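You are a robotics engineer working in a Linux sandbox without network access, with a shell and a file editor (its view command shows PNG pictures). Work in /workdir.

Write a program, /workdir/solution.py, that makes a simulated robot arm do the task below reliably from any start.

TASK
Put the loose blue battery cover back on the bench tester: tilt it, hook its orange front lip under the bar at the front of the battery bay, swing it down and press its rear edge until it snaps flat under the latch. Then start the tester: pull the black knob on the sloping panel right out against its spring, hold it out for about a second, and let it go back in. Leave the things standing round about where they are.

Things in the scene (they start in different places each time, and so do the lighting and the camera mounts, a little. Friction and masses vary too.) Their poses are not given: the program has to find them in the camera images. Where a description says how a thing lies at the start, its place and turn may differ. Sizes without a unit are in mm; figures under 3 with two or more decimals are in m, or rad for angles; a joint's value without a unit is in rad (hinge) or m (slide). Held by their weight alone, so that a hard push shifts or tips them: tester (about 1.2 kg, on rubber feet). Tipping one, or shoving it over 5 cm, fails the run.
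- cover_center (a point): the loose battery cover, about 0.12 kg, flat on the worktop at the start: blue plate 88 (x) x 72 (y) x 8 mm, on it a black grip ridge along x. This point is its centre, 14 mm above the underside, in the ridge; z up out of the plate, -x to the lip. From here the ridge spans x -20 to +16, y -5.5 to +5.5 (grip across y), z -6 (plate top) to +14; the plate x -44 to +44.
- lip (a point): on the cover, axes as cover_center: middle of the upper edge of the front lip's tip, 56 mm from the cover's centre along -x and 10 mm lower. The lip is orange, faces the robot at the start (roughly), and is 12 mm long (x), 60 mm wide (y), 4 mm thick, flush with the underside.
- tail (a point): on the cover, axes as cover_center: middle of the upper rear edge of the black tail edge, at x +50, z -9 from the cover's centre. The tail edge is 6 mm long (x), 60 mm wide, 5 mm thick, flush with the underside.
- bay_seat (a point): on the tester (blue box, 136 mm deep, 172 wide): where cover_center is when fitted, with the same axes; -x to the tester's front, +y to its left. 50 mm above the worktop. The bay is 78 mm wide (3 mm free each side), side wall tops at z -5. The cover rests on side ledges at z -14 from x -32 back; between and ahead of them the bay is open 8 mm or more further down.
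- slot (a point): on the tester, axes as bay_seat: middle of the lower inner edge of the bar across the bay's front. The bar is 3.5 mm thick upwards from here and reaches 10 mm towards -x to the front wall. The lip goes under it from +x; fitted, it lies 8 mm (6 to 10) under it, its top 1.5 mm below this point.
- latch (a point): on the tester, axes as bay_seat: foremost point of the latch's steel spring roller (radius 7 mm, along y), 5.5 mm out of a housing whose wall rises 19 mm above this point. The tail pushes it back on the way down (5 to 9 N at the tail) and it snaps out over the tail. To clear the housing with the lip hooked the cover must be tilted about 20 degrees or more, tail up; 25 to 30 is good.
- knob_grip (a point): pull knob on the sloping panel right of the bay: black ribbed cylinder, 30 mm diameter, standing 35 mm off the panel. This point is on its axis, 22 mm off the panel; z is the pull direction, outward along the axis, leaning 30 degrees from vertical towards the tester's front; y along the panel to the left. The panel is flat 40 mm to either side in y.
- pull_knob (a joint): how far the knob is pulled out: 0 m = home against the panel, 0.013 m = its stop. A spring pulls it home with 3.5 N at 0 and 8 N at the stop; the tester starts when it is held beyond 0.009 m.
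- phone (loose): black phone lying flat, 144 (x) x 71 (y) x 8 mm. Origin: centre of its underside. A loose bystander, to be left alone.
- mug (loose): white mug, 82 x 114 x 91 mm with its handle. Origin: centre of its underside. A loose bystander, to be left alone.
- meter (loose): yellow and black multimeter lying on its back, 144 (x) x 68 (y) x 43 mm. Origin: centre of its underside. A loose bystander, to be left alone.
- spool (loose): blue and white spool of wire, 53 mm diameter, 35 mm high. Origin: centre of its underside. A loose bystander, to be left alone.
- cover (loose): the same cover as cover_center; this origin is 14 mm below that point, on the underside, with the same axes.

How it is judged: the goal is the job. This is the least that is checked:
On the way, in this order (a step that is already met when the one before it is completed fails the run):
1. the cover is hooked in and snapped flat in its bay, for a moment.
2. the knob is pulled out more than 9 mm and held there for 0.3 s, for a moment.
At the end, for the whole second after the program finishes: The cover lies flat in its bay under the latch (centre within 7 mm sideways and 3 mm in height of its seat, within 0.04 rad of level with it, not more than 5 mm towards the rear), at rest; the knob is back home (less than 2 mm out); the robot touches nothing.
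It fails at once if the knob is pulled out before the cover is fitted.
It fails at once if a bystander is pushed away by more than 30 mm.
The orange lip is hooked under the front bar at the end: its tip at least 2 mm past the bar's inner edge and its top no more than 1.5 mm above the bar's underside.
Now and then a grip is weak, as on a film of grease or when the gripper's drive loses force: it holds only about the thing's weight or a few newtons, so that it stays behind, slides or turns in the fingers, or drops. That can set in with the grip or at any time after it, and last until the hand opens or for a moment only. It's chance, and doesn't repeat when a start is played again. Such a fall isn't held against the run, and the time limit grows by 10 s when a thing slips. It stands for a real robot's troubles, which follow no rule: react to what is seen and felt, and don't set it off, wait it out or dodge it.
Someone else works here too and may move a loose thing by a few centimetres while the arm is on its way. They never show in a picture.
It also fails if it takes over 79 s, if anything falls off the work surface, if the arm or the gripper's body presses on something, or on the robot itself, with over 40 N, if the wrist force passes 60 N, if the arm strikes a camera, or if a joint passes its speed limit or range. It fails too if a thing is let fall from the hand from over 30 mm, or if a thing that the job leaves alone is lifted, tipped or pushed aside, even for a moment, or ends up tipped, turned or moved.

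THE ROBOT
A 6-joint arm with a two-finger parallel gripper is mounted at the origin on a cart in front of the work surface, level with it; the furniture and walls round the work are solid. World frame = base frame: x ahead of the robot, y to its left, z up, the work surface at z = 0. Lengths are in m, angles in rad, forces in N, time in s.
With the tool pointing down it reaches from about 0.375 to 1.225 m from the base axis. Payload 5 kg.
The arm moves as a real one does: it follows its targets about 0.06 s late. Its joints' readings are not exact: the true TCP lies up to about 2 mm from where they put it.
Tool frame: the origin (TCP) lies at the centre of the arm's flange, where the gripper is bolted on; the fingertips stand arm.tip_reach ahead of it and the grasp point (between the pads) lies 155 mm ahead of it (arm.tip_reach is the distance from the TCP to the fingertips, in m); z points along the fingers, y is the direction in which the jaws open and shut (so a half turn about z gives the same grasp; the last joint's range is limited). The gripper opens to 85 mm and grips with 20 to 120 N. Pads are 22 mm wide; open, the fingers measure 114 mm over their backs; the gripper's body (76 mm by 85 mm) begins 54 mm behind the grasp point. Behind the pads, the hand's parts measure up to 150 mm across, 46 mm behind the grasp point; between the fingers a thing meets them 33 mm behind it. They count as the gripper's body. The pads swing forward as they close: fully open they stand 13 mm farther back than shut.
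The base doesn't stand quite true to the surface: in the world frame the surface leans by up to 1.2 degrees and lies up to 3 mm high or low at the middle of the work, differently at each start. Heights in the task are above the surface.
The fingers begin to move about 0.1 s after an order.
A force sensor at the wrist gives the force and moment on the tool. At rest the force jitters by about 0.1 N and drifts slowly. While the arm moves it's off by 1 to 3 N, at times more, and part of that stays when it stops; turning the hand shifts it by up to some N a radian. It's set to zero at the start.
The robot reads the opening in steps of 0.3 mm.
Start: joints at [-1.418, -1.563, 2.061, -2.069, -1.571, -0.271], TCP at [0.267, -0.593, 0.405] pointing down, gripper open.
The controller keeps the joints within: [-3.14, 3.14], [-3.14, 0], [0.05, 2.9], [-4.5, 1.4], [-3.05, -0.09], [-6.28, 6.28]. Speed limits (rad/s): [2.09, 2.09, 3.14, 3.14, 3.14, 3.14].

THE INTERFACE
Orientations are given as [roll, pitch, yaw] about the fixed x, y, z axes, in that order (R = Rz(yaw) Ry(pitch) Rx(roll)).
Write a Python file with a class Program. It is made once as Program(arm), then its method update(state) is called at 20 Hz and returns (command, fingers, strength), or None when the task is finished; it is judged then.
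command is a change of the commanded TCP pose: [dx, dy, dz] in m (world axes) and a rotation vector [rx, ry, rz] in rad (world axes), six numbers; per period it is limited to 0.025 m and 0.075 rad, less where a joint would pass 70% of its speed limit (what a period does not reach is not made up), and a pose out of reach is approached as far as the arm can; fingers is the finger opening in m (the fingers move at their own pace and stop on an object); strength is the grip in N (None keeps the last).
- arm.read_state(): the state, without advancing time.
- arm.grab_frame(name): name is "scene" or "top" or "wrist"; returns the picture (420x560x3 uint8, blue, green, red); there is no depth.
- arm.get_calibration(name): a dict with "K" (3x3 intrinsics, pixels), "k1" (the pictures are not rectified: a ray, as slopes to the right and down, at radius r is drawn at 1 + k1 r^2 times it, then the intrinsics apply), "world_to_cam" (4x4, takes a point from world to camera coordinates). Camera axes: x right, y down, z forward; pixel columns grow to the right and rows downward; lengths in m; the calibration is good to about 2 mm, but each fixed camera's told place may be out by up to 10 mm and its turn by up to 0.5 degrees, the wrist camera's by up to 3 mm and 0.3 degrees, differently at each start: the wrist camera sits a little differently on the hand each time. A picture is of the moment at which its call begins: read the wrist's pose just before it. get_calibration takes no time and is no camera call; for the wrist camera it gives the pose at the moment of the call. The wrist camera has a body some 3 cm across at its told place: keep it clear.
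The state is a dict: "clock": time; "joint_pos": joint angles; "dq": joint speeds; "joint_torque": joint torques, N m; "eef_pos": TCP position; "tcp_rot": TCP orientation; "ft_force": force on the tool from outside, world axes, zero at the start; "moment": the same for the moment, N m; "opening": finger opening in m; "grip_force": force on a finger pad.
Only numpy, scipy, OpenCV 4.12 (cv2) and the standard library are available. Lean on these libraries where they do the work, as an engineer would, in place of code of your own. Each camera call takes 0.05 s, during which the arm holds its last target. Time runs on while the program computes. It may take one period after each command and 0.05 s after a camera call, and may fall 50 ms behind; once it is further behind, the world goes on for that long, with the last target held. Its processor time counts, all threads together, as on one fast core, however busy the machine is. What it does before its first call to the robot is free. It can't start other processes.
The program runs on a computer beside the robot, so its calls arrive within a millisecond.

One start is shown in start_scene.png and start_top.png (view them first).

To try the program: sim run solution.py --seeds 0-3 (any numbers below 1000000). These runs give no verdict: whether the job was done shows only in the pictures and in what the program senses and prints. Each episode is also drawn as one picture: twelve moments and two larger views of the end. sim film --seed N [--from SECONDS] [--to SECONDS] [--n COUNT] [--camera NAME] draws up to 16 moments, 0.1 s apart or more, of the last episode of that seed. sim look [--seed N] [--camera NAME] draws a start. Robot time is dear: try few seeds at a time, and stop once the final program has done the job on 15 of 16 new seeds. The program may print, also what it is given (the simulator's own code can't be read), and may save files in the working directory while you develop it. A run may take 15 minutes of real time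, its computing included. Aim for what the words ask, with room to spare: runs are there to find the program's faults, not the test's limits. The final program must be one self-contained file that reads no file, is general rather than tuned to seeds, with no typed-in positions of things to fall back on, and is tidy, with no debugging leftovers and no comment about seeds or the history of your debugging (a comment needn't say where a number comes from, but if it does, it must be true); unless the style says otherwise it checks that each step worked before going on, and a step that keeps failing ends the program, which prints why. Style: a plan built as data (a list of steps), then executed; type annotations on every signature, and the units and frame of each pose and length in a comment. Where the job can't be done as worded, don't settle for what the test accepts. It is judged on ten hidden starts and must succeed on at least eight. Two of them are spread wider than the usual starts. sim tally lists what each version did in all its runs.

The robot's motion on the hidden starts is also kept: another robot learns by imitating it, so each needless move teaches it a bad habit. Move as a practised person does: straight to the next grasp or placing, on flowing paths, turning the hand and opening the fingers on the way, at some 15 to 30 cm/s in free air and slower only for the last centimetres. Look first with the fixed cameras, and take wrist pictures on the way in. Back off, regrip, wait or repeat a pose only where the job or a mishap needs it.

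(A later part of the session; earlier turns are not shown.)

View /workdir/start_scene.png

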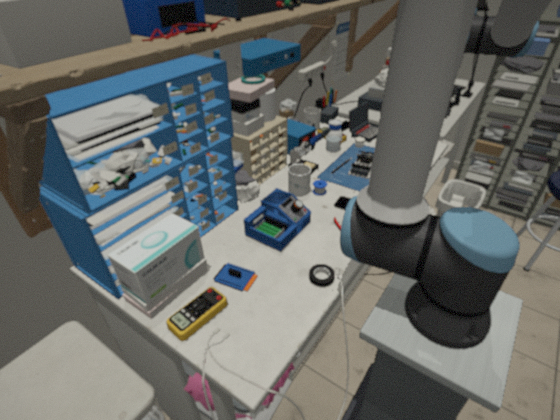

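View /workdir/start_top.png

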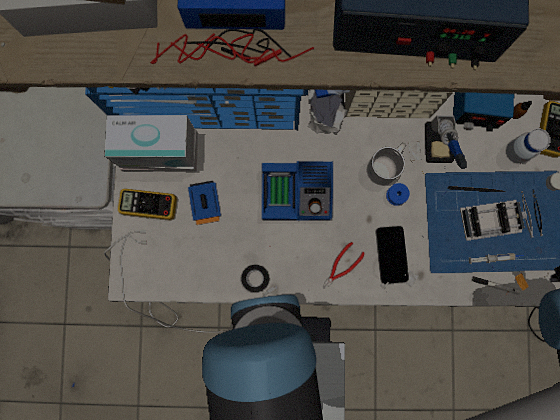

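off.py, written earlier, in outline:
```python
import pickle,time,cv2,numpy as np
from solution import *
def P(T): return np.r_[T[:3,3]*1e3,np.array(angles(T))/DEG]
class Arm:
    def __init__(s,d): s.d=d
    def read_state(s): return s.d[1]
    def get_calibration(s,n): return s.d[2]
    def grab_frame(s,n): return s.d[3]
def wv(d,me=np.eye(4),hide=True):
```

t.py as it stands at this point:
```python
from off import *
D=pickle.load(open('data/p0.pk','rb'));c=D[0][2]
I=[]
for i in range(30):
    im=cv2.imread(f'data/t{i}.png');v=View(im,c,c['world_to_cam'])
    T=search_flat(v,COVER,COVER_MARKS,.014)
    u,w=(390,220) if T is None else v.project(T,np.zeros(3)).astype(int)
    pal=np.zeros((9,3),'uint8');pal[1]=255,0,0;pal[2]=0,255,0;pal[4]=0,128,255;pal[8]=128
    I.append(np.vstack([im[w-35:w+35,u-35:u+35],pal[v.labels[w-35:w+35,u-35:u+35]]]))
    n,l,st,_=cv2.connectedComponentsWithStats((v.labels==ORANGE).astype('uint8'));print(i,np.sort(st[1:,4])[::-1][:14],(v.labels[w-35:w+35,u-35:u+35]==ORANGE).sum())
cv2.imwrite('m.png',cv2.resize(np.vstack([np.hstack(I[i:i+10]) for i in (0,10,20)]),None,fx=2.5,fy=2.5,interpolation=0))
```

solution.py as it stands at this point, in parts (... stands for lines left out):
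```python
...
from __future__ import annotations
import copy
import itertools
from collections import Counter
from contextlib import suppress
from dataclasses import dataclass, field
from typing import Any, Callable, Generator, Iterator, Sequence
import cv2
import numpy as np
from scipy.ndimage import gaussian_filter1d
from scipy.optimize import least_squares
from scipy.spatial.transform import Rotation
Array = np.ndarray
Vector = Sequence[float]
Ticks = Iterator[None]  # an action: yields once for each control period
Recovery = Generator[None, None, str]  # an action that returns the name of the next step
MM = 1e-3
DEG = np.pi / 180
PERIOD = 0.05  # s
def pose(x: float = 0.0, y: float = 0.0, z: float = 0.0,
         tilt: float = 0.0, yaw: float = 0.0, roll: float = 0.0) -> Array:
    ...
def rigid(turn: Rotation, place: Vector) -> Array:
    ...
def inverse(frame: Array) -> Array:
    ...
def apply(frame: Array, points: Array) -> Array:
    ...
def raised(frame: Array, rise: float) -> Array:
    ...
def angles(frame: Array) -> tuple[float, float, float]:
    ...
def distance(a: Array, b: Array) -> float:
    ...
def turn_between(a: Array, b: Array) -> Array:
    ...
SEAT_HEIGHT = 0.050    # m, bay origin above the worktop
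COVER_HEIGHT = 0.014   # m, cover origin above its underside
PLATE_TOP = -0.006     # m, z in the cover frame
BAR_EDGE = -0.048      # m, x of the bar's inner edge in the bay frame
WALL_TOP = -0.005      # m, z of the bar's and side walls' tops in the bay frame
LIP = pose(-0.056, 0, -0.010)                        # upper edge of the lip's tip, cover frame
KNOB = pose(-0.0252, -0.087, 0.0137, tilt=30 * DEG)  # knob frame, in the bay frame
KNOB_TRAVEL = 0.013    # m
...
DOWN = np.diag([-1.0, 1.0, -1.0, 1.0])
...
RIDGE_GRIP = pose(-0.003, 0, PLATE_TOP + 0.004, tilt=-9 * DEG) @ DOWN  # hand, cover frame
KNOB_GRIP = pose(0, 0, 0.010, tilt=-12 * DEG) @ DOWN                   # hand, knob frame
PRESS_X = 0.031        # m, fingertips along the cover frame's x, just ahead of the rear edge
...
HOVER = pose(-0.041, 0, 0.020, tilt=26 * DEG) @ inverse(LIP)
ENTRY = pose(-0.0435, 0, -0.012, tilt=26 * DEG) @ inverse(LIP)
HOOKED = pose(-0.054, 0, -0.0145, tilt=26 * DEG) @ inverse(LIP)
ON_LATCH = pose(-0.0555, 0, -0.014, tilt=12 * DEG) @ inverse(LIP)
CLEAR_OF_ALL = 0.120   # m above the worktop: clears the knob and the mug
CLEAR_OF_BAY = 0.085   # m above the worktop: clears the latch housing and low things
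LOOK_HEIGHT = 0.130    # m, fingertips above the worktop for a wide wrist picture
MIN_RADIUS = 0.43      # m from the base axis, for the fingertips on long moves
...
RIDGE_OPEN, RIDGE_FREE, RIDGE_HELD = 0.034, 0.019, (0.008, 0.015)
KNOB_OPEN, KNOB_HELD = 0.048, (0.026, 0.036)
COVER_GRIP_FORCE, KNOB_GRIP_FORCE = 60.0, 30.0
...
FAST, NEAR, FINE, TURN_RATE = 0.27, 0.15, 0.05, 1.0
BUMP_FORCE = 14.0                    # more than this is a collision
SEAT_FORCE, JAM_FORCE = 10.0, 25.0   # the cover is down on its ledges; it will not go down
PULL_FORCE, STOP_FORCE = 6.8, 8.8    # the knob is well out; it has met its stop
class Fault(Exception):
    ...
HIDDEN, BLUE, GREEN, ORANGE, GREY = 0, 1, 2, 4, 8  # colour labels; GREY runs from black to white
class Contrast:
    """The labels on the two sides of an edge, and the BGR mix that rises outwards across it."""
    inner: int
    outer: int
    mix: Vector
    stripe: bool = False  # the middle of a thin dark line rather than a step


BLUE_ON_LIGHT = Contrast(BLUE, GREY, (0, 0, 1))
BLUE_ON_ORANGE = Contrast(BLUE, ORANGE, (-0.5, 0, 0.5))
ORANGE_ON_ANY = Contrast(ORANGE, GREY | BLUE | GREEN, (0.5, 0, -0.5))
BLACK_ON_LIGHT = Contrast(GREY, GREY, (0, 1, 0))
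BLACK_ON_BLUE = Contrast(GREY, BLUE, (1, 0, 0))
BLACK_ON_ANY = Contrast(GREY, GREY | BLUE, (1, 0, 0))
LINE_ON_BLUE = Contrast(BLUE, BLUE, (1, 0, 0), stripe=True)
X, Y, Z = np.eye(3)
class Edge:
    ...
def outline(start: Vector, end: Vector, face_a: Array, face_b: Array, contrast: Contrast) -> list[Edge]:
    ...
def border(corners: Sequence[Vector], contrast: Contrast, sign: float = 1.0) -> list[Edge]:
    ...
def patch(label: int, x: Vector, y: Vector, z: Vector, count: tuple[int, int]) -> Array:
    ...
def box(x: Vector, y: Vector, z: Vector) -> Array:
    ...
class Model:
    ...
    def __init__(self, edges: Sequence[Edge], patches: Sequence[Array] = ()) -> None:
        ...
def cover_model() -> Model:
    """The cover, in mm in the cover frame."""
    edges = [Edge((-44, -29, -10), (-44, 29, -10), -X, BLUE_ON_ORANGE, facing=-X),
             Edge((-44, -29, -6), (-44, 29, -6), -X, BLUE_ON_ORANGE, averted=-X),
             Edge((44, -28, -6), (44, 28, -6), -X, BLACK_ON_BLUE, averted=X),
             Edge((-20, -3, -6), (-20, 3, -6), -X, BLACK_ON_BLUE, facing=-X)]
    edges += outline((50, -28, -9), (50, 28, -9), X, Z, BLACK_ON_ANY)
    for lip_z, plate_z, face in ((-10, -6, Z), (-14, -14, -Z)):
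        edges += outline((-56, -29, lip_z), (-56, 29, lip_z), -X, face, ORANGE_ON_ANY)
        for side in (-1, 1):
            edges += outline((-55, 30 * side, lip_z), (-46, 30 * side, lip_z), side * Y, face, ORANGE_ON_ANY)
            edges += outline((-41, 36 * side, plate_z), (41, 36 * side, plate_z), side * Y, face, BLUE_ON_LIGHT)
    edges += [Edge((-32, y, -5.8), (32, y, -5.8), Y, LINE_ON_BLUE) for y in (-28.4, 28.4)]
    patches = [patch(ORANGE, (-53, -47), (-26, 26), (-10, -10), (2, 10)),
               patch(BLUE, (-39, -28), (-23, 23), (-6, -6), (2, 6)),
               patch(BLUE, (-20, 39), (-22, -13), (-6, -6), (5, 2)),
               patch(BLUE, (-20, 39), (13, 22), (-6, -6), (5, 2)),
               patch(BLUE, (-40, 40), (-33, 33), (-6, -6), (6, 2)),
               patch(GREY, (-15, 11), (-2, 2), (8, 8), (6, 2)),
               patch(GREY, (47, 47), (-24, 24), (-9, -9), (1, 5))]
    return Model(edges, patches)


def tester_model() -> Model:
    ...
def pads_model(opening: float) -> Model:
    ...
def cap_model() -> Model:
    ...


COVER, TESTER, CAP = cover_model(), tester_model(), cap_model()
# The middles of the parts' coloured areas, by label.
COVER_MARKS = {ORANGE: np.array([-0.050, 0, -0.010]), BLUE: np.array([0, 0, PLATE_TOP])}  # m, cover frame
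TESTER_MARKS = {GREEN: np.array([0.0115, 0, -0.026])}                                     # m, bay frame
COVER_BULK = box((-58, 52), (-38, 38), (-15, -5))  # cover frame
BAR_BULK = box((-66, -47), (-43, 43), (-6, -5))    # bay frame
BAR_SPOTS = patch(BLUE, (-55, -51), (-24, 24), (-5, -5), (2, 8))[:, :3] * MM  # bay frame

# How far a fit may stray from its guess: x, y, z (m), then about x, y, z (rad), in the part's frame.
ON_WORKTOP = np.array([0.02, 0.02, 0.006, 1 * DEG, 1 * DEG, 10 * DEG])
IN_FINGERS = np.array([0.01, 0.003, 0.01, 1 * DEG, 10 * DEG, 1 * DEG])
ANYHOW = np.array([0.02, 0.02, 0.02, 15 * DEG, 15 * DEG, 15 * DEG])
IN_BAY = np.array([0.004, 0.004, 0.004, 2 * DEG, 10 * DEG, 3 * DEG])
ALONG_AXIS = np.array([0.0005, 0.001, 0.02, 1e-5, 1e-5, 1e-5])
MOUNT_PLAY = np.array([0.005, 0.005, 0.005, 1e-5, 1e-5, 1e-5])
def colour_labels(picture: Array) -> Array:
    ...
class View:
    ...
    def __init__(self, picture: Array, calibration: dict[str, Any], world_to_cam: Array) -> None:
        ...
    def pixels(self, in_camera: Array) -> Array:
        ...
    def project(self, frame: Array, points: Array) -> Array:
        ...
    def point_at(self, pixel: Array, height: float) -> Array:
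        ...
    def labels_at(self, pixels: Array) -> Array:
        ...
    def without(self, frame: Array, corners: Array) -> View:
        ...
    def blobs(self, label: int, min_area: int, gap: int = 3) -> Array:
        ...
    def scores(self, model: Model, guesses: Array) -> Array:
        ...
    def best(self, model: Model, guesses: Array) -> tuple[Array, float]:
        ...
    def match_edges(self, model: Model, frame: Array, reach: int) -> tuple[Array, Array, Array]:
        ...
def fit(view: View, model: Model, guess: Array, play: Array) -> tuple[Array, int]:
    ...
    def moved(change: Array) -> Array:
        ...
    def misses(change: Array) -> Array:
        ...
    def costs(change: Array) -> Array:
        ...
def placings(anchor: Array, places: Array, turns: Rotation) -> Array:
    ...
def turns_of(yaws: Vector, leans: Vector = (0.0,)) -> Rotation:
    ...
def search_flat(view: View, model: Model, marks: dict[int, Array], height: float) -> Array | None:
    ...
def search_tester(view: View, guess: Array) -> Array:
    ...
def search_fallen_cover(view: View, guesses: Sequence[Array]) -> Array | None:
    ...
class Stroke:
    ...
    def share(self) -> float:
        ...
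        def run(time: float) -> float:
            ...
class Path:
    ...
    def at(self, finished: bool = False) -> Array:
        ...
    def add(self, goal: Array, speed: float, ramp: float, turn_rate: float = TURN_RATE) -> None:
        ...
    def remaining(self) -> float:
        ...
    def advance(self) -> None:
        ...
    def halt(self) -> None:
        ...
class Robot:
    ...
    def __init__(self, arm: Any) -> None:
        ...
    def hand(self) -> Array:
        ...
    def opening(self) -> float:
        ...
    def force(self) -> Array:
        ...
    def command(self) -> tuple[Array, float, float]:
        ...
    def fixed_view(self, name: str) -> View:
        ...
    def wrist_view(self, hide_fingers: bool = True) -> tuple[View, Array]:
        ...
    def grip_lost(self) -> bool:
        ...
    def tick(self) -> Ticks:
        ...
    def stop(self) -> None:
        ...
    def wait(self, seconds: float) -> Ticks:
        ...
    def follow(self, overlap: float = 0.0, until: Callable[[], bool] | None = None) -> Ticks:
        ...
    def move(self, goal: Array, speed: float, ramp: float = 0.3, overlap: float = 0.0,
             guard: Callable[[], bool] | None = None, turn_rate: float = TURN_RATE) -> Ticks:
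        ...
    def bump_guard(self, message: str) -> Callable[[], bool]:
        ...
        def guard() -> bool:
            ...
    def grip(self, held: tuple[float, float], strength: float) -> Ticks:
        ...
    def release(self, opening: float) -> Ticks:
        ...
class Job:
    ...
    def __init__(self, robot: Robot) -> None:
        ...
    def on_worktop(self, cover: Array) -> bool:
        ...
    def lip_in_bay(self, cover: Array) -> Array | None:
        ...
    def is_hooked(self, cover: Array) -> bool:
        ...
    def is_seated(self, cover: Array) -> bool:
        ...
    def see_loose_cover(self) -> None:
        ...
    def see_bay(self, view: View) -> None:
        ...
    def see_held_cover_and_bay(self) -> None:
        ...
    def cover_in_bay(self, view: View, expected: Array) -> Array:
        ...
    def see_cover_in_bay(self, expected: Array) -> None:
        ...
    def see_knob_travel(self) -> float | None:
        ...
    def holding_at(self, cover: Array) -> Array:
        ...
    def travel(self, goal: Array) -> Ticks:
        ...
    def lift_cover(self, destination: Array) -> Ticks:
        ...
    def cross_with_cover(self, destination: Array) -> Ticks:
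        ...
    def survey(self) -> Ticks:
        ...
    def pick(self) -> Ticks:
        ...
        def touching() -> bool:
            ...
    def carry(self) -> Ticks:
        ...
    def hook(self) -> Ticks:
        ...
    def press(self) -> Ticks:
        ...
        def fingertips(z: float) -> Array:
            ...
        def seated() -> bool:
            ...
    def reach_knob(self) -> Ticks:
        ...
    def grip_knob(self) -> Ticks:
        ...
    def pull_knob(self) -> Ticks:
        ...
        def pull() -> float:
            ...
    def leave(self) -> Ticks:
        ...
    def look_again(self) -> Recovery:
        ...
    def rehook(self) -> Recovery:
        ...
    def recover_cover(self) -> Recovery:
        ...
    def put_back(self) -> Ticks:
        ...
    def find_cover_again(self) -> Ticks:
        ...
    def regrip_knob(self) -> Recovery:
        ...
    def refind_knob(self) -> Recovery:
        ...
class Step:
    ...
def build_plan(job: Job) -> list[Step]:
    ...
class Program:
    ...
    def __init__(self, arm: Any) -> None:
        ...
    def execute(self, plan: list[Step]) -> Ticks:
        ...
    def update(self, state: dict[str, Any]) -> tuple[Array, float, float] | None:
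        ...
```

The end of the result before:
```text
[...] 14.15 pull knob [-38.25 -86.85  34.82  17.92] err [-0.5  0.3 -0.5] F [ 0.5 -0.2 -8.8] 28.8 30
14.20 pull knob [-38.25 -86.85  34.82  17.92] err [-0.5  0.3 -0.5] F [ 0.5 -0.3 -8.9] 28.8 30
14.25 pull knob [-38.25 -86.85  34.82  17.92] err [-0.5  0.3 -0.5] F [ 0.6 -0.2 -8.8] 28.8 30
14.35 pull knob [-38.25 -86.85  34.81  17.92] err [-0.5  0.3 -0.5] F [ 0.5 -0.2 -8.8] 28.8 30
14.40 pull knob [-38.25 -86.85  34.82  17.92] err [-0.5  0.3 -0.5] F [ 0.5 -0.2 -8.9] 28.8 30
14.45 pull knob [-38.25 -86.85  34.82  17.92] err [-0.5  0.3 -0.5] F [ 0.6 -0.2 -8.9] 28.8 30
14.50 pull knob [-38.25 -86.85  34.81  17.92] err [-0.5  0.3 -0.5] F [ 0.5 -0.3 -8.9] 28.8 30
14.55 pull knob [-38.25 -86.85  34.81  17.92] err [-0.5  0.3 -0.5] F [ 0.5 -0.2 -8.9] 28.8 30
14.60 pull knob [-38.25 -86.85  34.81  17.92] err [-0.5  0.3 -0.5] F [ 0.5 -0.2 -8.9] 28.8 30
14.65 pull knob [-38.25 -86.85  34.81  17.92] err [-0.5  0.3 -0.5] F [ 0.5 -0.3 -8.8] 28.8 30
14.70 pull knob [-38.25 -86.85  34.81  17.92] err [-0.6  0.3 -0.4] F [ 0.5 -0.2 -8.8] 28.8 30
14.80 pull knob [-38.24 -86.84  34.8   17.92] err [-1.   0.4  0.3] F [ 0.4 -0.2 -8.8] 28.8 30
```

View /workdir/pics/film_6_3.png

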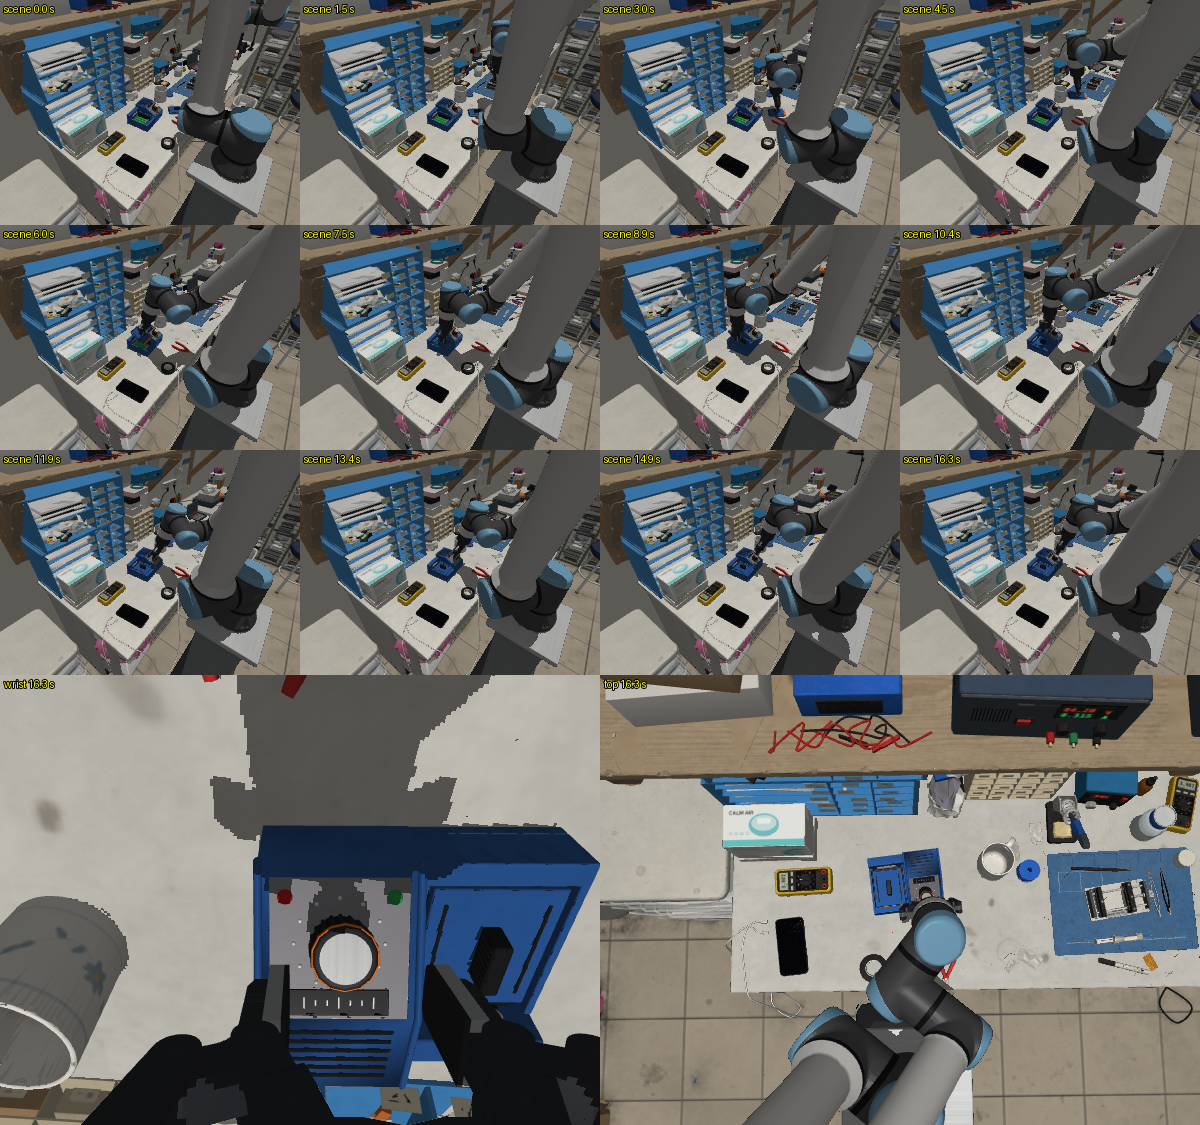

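```bash
cd /workdir; cat > t.py <<'E'
from off import *
import sys
L,S=pickle.load(open('data/rs3.pk','rb'))
I=[]
for s in S[2:]:
    k=s[4];v,h=wv(s,k['me']);print(k['step'],s[1]['clock'])
    it=[]
    if k['step']=='pick': T,n=fit(v,COVER,search_flat(v,COVER,COVER_MARKS,.012),ON_WORKTOP);it=[(COVER,T)]
    if k['step']=='carry':
        T,n=fit(v,COVER,h@k['in_hand'],IN_FINGERS);B,n=fit(v.without(T,COVER_BULK),TESTER,L[-1][5],ON_WORKTOP);it=[(COVER,T),(TESTER,B)]
    if k['step'] in('hook','press'):
        e=ON_LATCH if k['step']=='hook' else np.eye(4);B,n=fit(v.without(k['bay']@e,COVER_BULK),TESTER,k['bay'],ON_WORKTOP);v=v.without(B,BAR_BULK);T,n=fit(v,COVER,B@e,IN_BAY);it=[(COVER,T),(TESTER,B)]
    if k['step']=='pull knob':
        B,n=fit(v,TESTER,k['bay'],ON_WORKTOP);print(P(inverse(k['bay']@KNOB)@B@KNOB));T,n=fit(v,CAP,k['bay']@KNOB@pose(z=.013),ALONG_AXIS);print(P(inverse(k['bay']@KNOB)@T));it=[(CAP,T),(TESTER,B)]
    for m,T in it:
        p,f,nn=v.match_edges(m,T,3);r=((f-v.project(T,p))*nn).sum(1)
        idx=[np.flatnonzero((m.points==q).all(1))[0] for q in p];g={}
        for i,x in zip(idx,r):
            q=m.points[i]*1e3;g.setdefault(tuple((q-m.along[i]*(q@m.along[i])).round(0).tolist()),[]).append(x)
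        if m is not CAP: print('   ',' '.join(f"{tuple(int(z) for z in a)}:{np.median(b):.1f}/{len(b)}".replace(', ',',') for a,b in g.items()))
    I.append(draw(v,it))
cv2.imwrite('m.png',np.vstack([np.hstack(I[3:5]),np.hstack(I[5:7])]))
E
python3 t.py
```

View /workdir/m.png

```text
pick 2.3
    (-44,0,-10):0.1/19 (44,0,-6):-0.1/7 (-20,0,-6):-0.5/2 (50,0,-9):-0.1/6 (0,30,-10):0.0/3 (0,36,-6):-0.1/24 (-56,0,-14):-0.1/19 (0,-30,-14):-0.2/3 (0,-36,-14):0.1/14 (0,-28,-6):0.2/10 (0,28,-6):0.1/21
pick 3.0
    (-44,0,-10):-0.1/19 (44,0,-6):-0.1/7 (-20,0,-6):-0.6/2 (50,0,-9):0.1/6 (0,-30,-10):-0.0/3 (0,-36,-6):0.1/14 (0,30,-10):0.2/3 (0,36,-6):-0.1/13 (-56,0,-14):0.1/19 (0,-28,-6):0.4/10 (0,28,-6):-0.1/10
carry 6.2
    (-44,0,-10):-0.1/19 (-20,0,-6):-2.5/2 (0,-30,-10):0.4/3 (0,-36,-6):0.2/4 (0,30,-10):-0.0/3 (0,36,-6):-0.1/14 (-56,0,-14):0.1/19 (0,-28,-6):0.2/13 (0,28,-6):-0.0/9
    (-13,-123,22):-0.7/25 (-55,0,-3):-0.3/24 (-13,-51,22):-0.7/23 (9,0,34):-0.1/22 (-13,-113,22):-0.4/4 (-5,0,27):0.1/17 (-13,-61,22):-0.0/4 (7,0,34):0.8/17 (21,0,34):-0.1/18 (62,0,34):-0.2/18 (-62,0,-47):-0.3/55 (0,43,-5):0.1/21 (0,43,17):1.3/5 (74,0,34):-0.4/22
carry 6.8
    (-44,0,-10):-0.1/19 (-20,0,-6):-2.5/2 (0,-30,-10):0.5/3 (0,30,-10):0.0/3 (0,36,-6):-0.0/16 (-56,0,-14):0.1/19 (0,-28,-6):0.1/13 (0,28,-6):-0.0/9
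    (-13,-123,22):-0.1/25 (-55,0,-3):-0.3/24 (-13,-51,22):-0.1/25 (9,0,34):-0.2/24 (-13,-113,22):-0.2/4 (-5,0,27):0.2/17 (-13,-61,22):-0.2/4 (7,0,34):1.0/17 (21,0,34):-0.3/18 (62,0,34):-0.1/15 (-62,0,-47):-0.4/51 (0,43,-5):0.1/12 (74,0,34):-0.3/14
hook 8.75
    (-20,0,-6):-0.1/1 (0,-28,-6):0.0/13 (0,28,-6):0.0/7
    (-55,0,-3):0.0/24 (-13,-51,22):-0.0/20 (9,0,34):-0.1/11 (-13,-113,22):-0.1/4 (-5,0,27):0.1/17 (-13,-61,22):-0.1/2 (7,0,34):1.4/12 (21,0,34):-0.7/4 (-62,0,-47):-0.1/52 (0,43,-5):-0.0/20
press 10.95
    (44,0,-6):0.2/7 (-20,0,-6):-0.1/2 (50,0,-9):0.1/1 (0,-28,-6):-0.0/20 (0,28,-6):0.0/20
    (-13,-123,22):-0.1/25 (-55,0,-3):-0.1/24 (-13,-51,22):-0.1/25 (9,0,34):-0.2/24 (-13,-113,22):-0.4/4 (-5,0,27):0.2/17 (-13,-61,22):-0.4/4 (7,0,34):1.0/17 (21,0,34):-0.4/18 (62,0,34):-1.9/6 (-62,0,-47):-0.2/25 (0,43,-5):0.0/26 (74,0,17):-1.6/2 (74,0,34):-2.4/5
pull knob 14.25
[-1.92  0.41  1.53 -0.42 -0.72 -0.14]
[-0.47  0.35 11.6   0.    0.    0.  ]
    (-13,-123,22):-0.1/17 (-55,0,-3):0.0/24 (-13,-51,22):-0.2/10 (9,0,34):0.8/5 (7,0,34):0.0/5 (21,0,34):-2.1/4 (-62,0,-47):0.0/44 (0,43,-5):0.0/4
pull knob 14.7
[-1.93  0.39  1.55 -0.38 -0.71 -0.16]
[-0.46  0.35 11.58  0.   -0.   -0.  ]
    (-13,-123,22):-0.2/17 (-55,0,-3):0.0/24 (-13,-51,22):-0.2/10 (9,0,34):0.9/5 (7,0,34):0.0/5 (21,0,34):-2.1/4 (-62,0,-47):-0.1/43 (0,43,-5):0.0/4
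```

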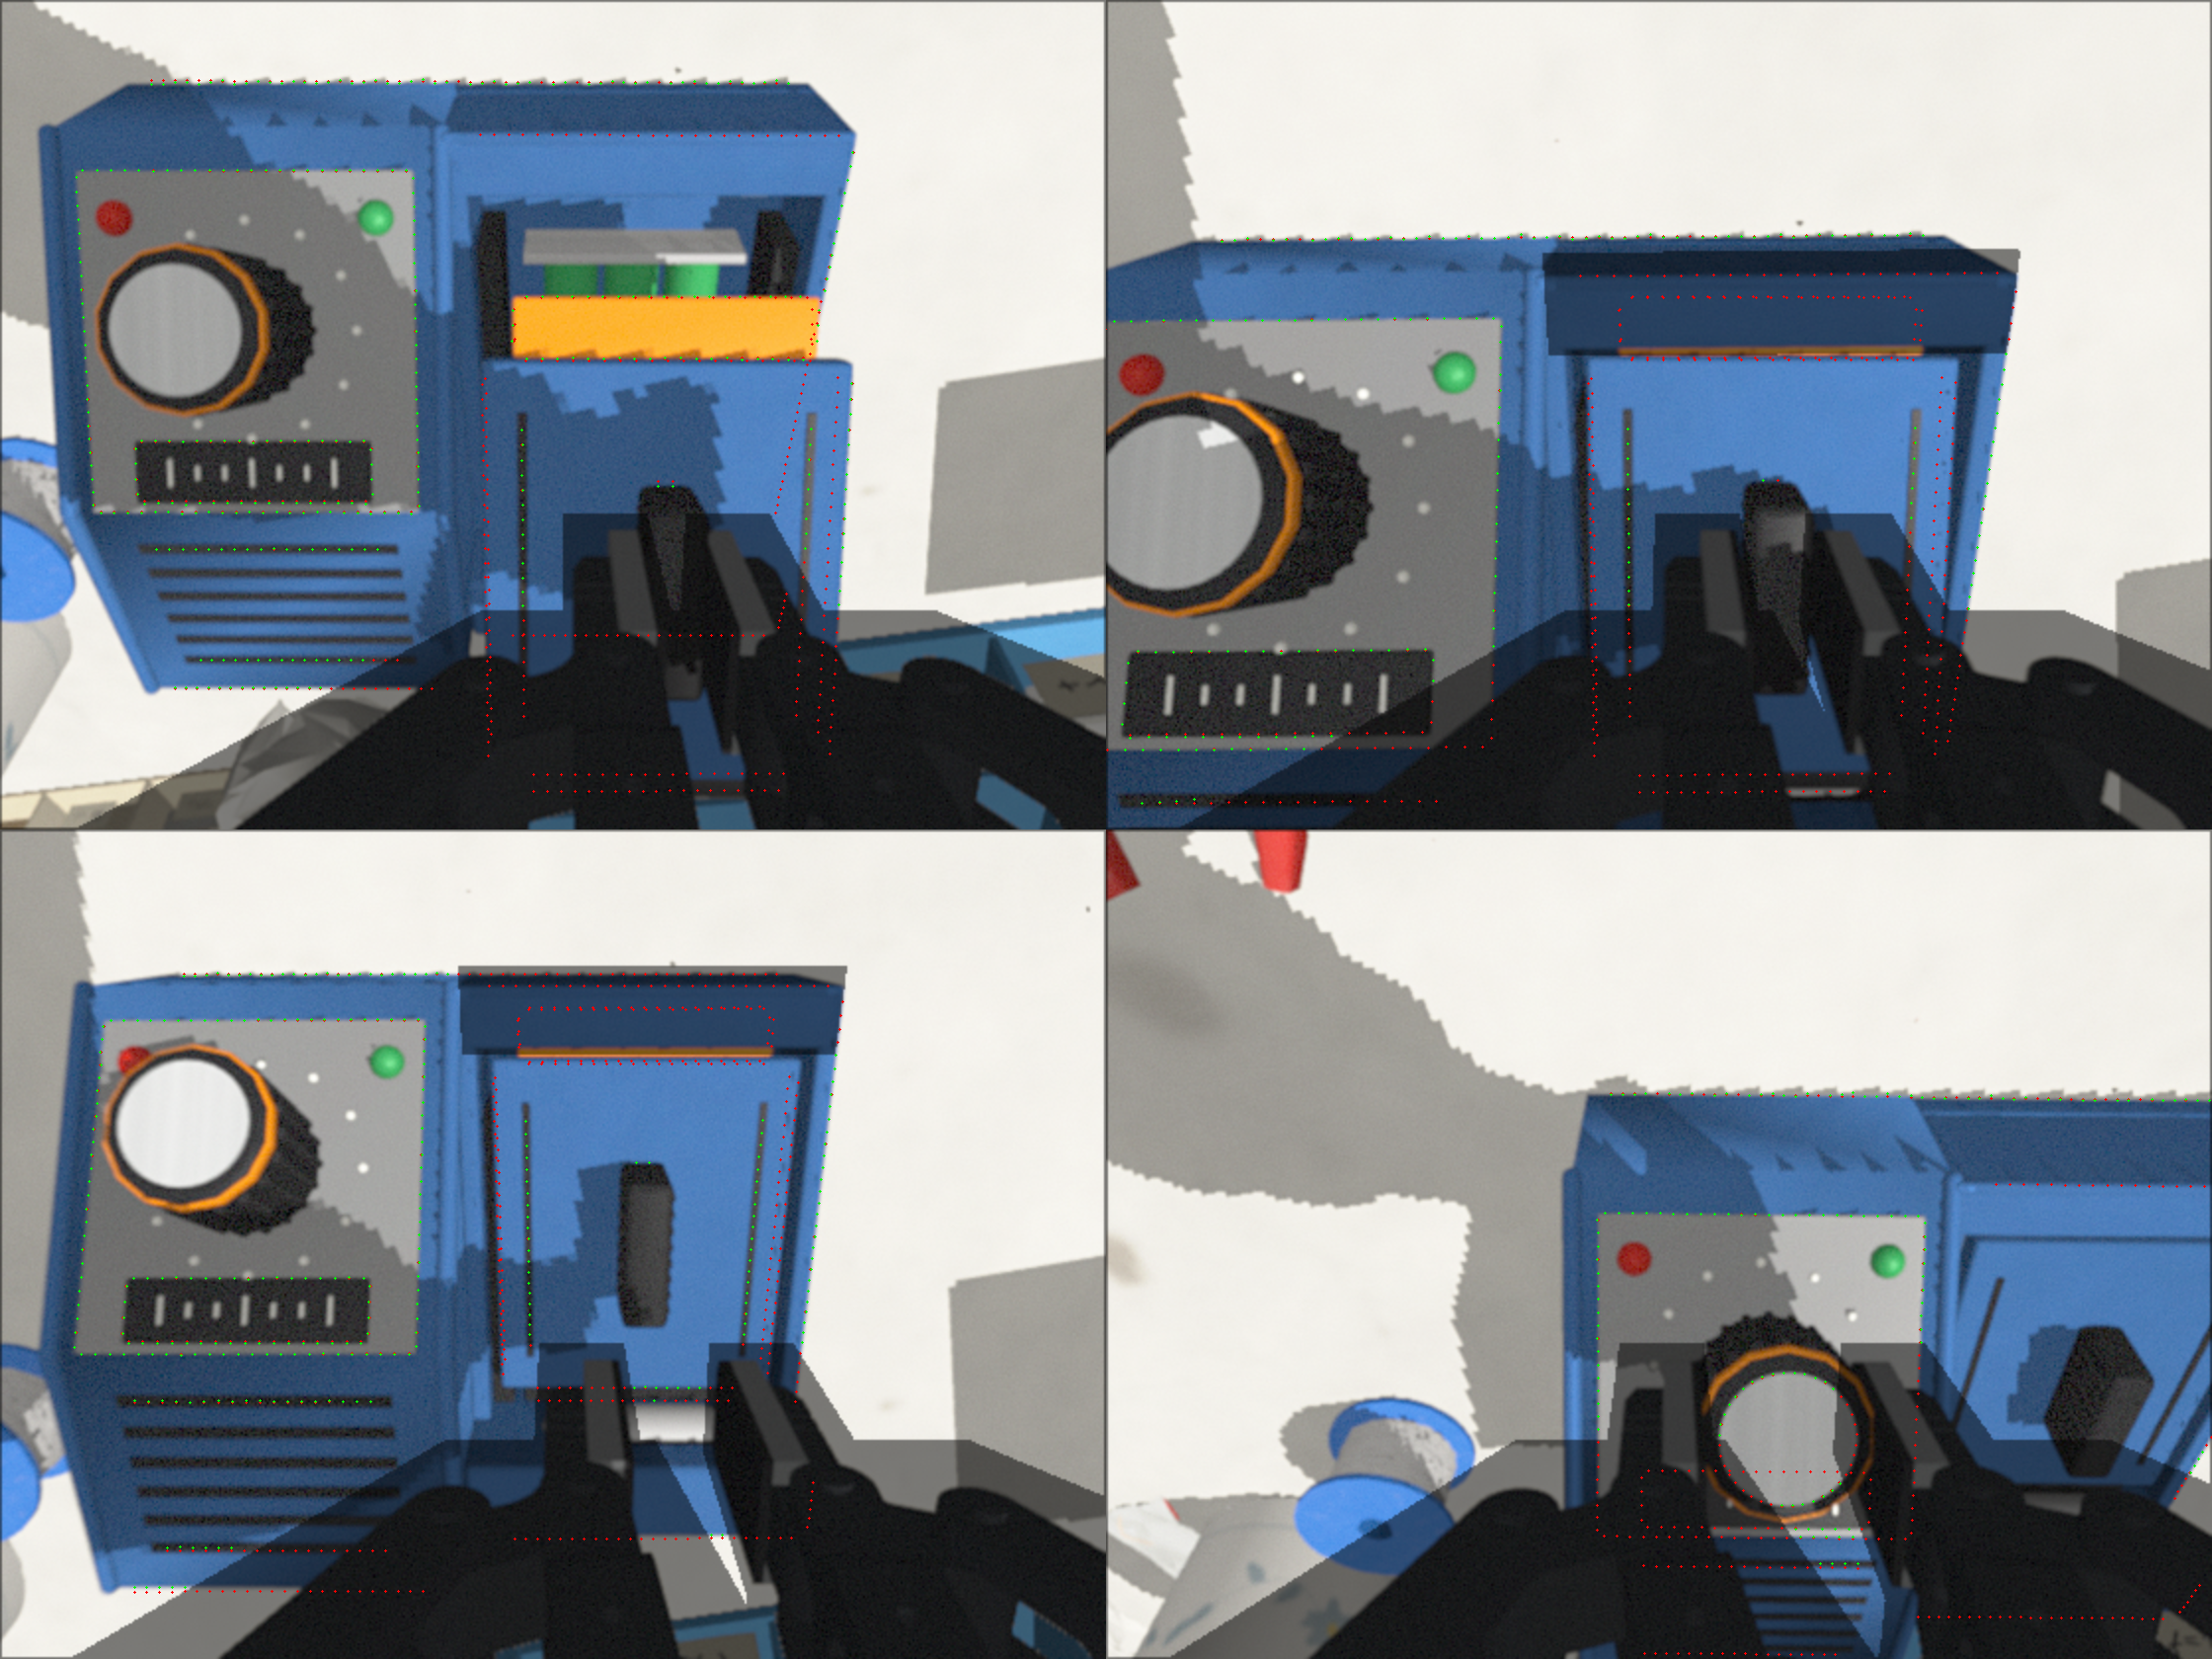

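```bash
cd /workdir; python3 - <<'E'
s=open('solution.py').read()
s=s.replace("BLUE_ON_LIGHT = Contrast(BLUE, GREY, (0, 0, 1))","BLUE_ON_LIGHT = Contrast(BLUE, GREY, (-0.7, 0, 0.7))").replace("BLUE_ON_LIGHT","BLUE_ON_GREY")
s=s.replace("BAR_BULK = box((-66, -47), (-43, 43), (-6, -5)) ","BAR_BULK = box((-66, -49), (-43, 43), (-6, -5)) ")
open('solution.py','w').write(s)
E
cat > pull.txt <<'E'
def pull_knob(s):
    r=s.robot;home,axis=r.path.at(),(s.bay@KNOB)[:3,2];B0=None
    for d in (0.6,1.5,5,9,11,12,13,14,15,16,17,9,1):
        yield from r.move(pose(*d*MM*axis)@home,.03,.15);yield from r.wait(.2)
        v,h=r.wrist_view();B,n=_fit(v,TESTER,s.bay,ON_WORKTOP);B0=B if B0 is None else B0
        C,m=_fit(v,CAP,B@KNOB@pose(z=min(d,13)*MM),ALONG_AXIS)
        print(d,'F',((r.unloaded_force-r.force())@(s.bay@KNOB)[:3,:3]),'tester',P(inverse(B0@KNOB)@B@KNOB),'cap',P(inverse(B@KNOB)@C)[:3],'px',v.project(C,np.array([0,0,.0353])),P(inverse(s.bay@KNOB)@B@KNOB))
Job.pull_knob=pull_knob
E
cat solution.py harness.txt pull.txt > dev.py; sim run dev.py --seeds 5
```

```text
seed 5: ran (22.7 s)
  peaks (forces smoothed over 0.04 s; joint_speed as a share of its limit): {'wrist_N': 17.42, 'joint_speed': 0.47}
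  printed:
    mount [2.  0.9 1.3] id b85c cover [444.7 196.1  14.   -0.  -45.    0. ] bay [483.7 -37.7  50.   -0.   -6.    0. ]
    3.25 loose_cove [446.  195.   15.   -0.1 -45.7  -0.9] [40, 137] 0.032
    3.90 loose_cove [445.2 195.   15.8   0.6 -45.8   0. ] [102] 0.025
    6.65 held_cover [-0.1  0.3 -0.3 -1.6 -0.1 -0.6] [486.5 -40.   47.1  -0.6  -7.4  -0.6] [82, 250] 0.044
    7.25 held_cover [-0.1  0.4 -0.2 -2.1 -0.1 -1. ] [486.2 -39.4  47.8  -0.7  -7.4  -0.2] [80, 211] 0.040
    9.20 cover_in_b [-3.1 -0.6  6.4 11.  -0.5 -1.2] [-56.2  -0.4 -14.1] [485.7 -38.7  49.2   0.4  -6.7  -0.1] [150, 52] 0.039
    11.35 cover_in_b [-1.6 -0.7 -0.2  0.2 -0.  -0.3] [-57.5  -0.7 -10.4] [485.7 -38.8  49.1   0.3  -6.7  -0.3] [237, 104] 0.041
    0.6 F [0.2 2.  4.1] tester [-0.  0.  0. -0.  0. -0.] cap [ 0.7 -0.8 -1.2] px [345.6 296.2] [-0.9  0.3  0.3  0.2 -0.6 -0.4]
    1.5 F [0.1 2.  4.4] tester [-0.1  0.   0.  -0.  -0.1 -0.1] cap [ 0.7 -0.9 -0.2] px [345.7 296.2] [-1.   0.4  0.3  0.2 -0.6 -0.5]
    5 F [1.  1.3 5.7] tester [-0.3  0.2  0.   0.  -0.1 -0. ] cap [ 0.8 -1.   3.3] px [345.7 296.1] [-1.2  0.5  0.3  0.2 -0.7 -0.5]
    9 F [2.2 0.8 6.8] tester [-0.5  0.3  0.2  0.  -0.2  0. ] cap [ 0.8 -0.9  7. ] px [345.9 296. ] [-1.5  0.7  0.4  0.2 -0.8 -0.4]
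    11 F [2.4 0.3 7.5] tester [-0.7  0.4  0.5 -0.1 -0.2 -0. ] cap [ 0.8 -0.9  8.5] px [346. 296.] [-1.7  0.8  0.8  0.1 -0.8 -0.5]
    12 F [2.5 0.2 7.8] tester [-0.9  0.4  0.9 -0.3 -0.2 -0. ] cap [ 0.8 -0.9  9. ] px [346.  296.1] [-1.8  0.8  1.2 -0.1 -0.8 -0.5]
    13 F [2.6 0.  7.9] tester [-1.   0.5  1.4 -0.3 -0.3  0. ] cap [ 0.9 -0.8  9.7] px [346.1 296.2] [-1.9  0.8  1.6 -0.1 -0.8 -0.4]
    14 F [ 2.8 -0.   8.2] tester [-1.1  0.5  1.8 -0.6 -0.3 -0.1] cap [ 0.9 -1.  10.4] px [345.9 296.4] [-2.1  0.8  2.1 -0.3 -0.9 -0.5]
    15 F [3.  0.  8.4] tester [-1.3  0.5  2.4 -0.7 -0.3 -0. ] cap [ 0.9 -1.  10.9] px [346.  296.5] [-2.3  0.8  2.6 -0.5 -0.9 -0.5]
    16 F [ 3.1 -0.1  8.6] tester [-1.5  0.5  2.7 -1.  -0.3  0.3] cap [ 0.9 -0.6 11.3] px [346.  296.6] [-2.5  0.8  3.  -0.8 -0.9 -0.1]
    17 F [3.2 0.  8.6] tester [-1.7  0.5  3.3 -1.2 -0.3  0.3] cap [ 1.  -0.7 11.9] px [346.1 296.9] [-2.7  0.9  3.5 -1.  -0.9 -0.1]
    9 F [3.9 0.1 5.8] tester [-1.5  0.4  3.2 -1.2 -0.2 -0.1] cap [ 0.9 -0.9  3.8] px [345.8 296.8] [-2.5  0.8  3.5 -1.  -0.8 -0.5]
    1 F [ 4.3 -0.3 -0.4] tester [-0.7  0.4  0.6 -0.   0.3 -0.1] cap [ 0.7 -0.9 -1.6] px [345.6 295.9] [-1.6  0.7  0.9  0.2 -0.3 -0.5]
    done: the cover is fitted and the knob was pulled
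seed 5 drawn, picture: /workdir/pics/film_7_5.png
1 run
```

```bash
cd /workdir; sed -i 's/(s.bay@KNOB)\[:3,2\];B0/(s.bay@KNOB)[:3,2]-.15*(s.bay@KNOB)[:3,0];B0/; s/(0.6,1.5,5,9,11,12,13,14,15,16,17,9,1)/(0.6,5,9,12,14,15,16,17,1)/' pull.txt; cat solution.py harness.txt pull.txt > dev.py; sim run dev.py --seeds 5
```

```text
seed 5: ran (20.6 s)
  peaks (forces smoothed over 0.04 s; joint_speed as a share of its limit): {'wrist_N': 17.42, 'joint_speed': 0.47}
  printed:
    mount [2.  0.9 1.3] id b85c cover [444.7 196.1  14.   -0.  -45.    0. ] bay [483.7 -37.7  50.   -0.   -6.    0. ]
    3.25 loose_cove [446.  195.   15.   -0.1 -45.7  -0.9] [40, 137] 0.029
    3.90 loose_cove [445.2 195.   15.8   0.6 -45.8   0. ] [102] 0.024
    6.65 held_cover [-0.1  0.3 -0.3 -1.6 -0.1 -0.6] [486.5 -40.   47.1  -0.6  -7.4  -0.6] [82, 250] 0.048
    7.25 held_cover [-0.1  0.4 -0.2 -2.1 -0.1 -1. ] [486.2 -39.4  47.8  -0.7  -7.4  -0.2] [80, 211] 0.044
    9.20 cover_in_b [-3.1 -0.6  6.4 11.  -0.5 -1.2] [-56.2  -0.4 -14.1] [485.7 -38.7  49.2   0.4  -6.7  -0.1] [150, 52] 0.042
    11.35 cover_in_b [-1.6 -0.7 -0.2  0.2 -0.  -0.3] [-57.5  -0.7 -10.4] [485.7 -38.8  49.1   0.3  -6.7  -0.3] [237, 104] 0.046
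    0.6 F [-0.3  1.9  4.1] tester [-0.  0. -0. -0. -0. -0.] cap [ 0.7 -0.9 -1.2] px [345.6 296.2] [-1.   0.3  0.3  0.2 -0.6 -0.5]
    5 F [-1.   0.6  5.4] tester [-0.7  0.2  0.4  0.  -0.2 -0.1] cap [ 0.8 -0.9  2.8] px [345.9 296.2] [-1.7  0.5  0.6  0.2 -0.8 -0.5]
    9 F [0.7 0.5 6.8] tester [-1.6  0.2  1.   0.  -0.3  0.1] cap [ 0.8 -0.8  6. ] px [346.  296.1] [-2.6  0.6  1.3  0.2 -0.9 -0.4]
    12 F [2.5 0.5 7.4] tester [-2.4  0.4  1.4  0.  -0.2  0. ] cap [ 0.9 -0.9  8.6] px [346.1 295.9] [-3.4  0.7  1.7  0.2 -0.8 -0.4]
    14 F [2.5 0.1 8. ] tester [-3.   0.4  2.6 -0.3 -0.3  0. ] cap [ 0.9 -0.9  9.6] px [346.  296.3] [-4.   0.8  2.8 -0.1 -0.9 -0.4]
    15 F [2.6 0.2 8.2] tester [-3.3  0.4  3.  -0.5 -0.3  0. ] cap [ 0.9 -0.9 10.1] px [346.  296.3] [-4.3  0.8  3.3 -0.3 -0.9 -0.5]
    16 F [2.8 0.1 8.2] tester [-3.6  0.4  3.5 -0.7 -0.3 -0.1] cap [ 0.9 -1.  10.6] px [346.1 296.4] [-4.6  0.8  3.7 -0.5 -0.9 -0.5]
    17 F [3.  0.  8.4] tester [-3.9  0.4  4.1 -0.9 -0.3  0. ] cap [ 0.9 -0.9 11.1] px [346.  296.6] [-4.9  0.8  4.3 -0.7 -0.9 -0.4]
    1 F [ 4.2 -0.7 -2.2] tester [-0.7  0.4  0.6 -0.1  0.3  0. ] cap [ 0.7 -0.9 -1.6] px [345.5 295.9] [-1.7  0.7  0.9  0.1 -0.3 -0.5]
    done: the cover is fitted and the knob was pulled
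seed 5 drawn, picture: /workdir/pics/film_8_5.png
1 run
```

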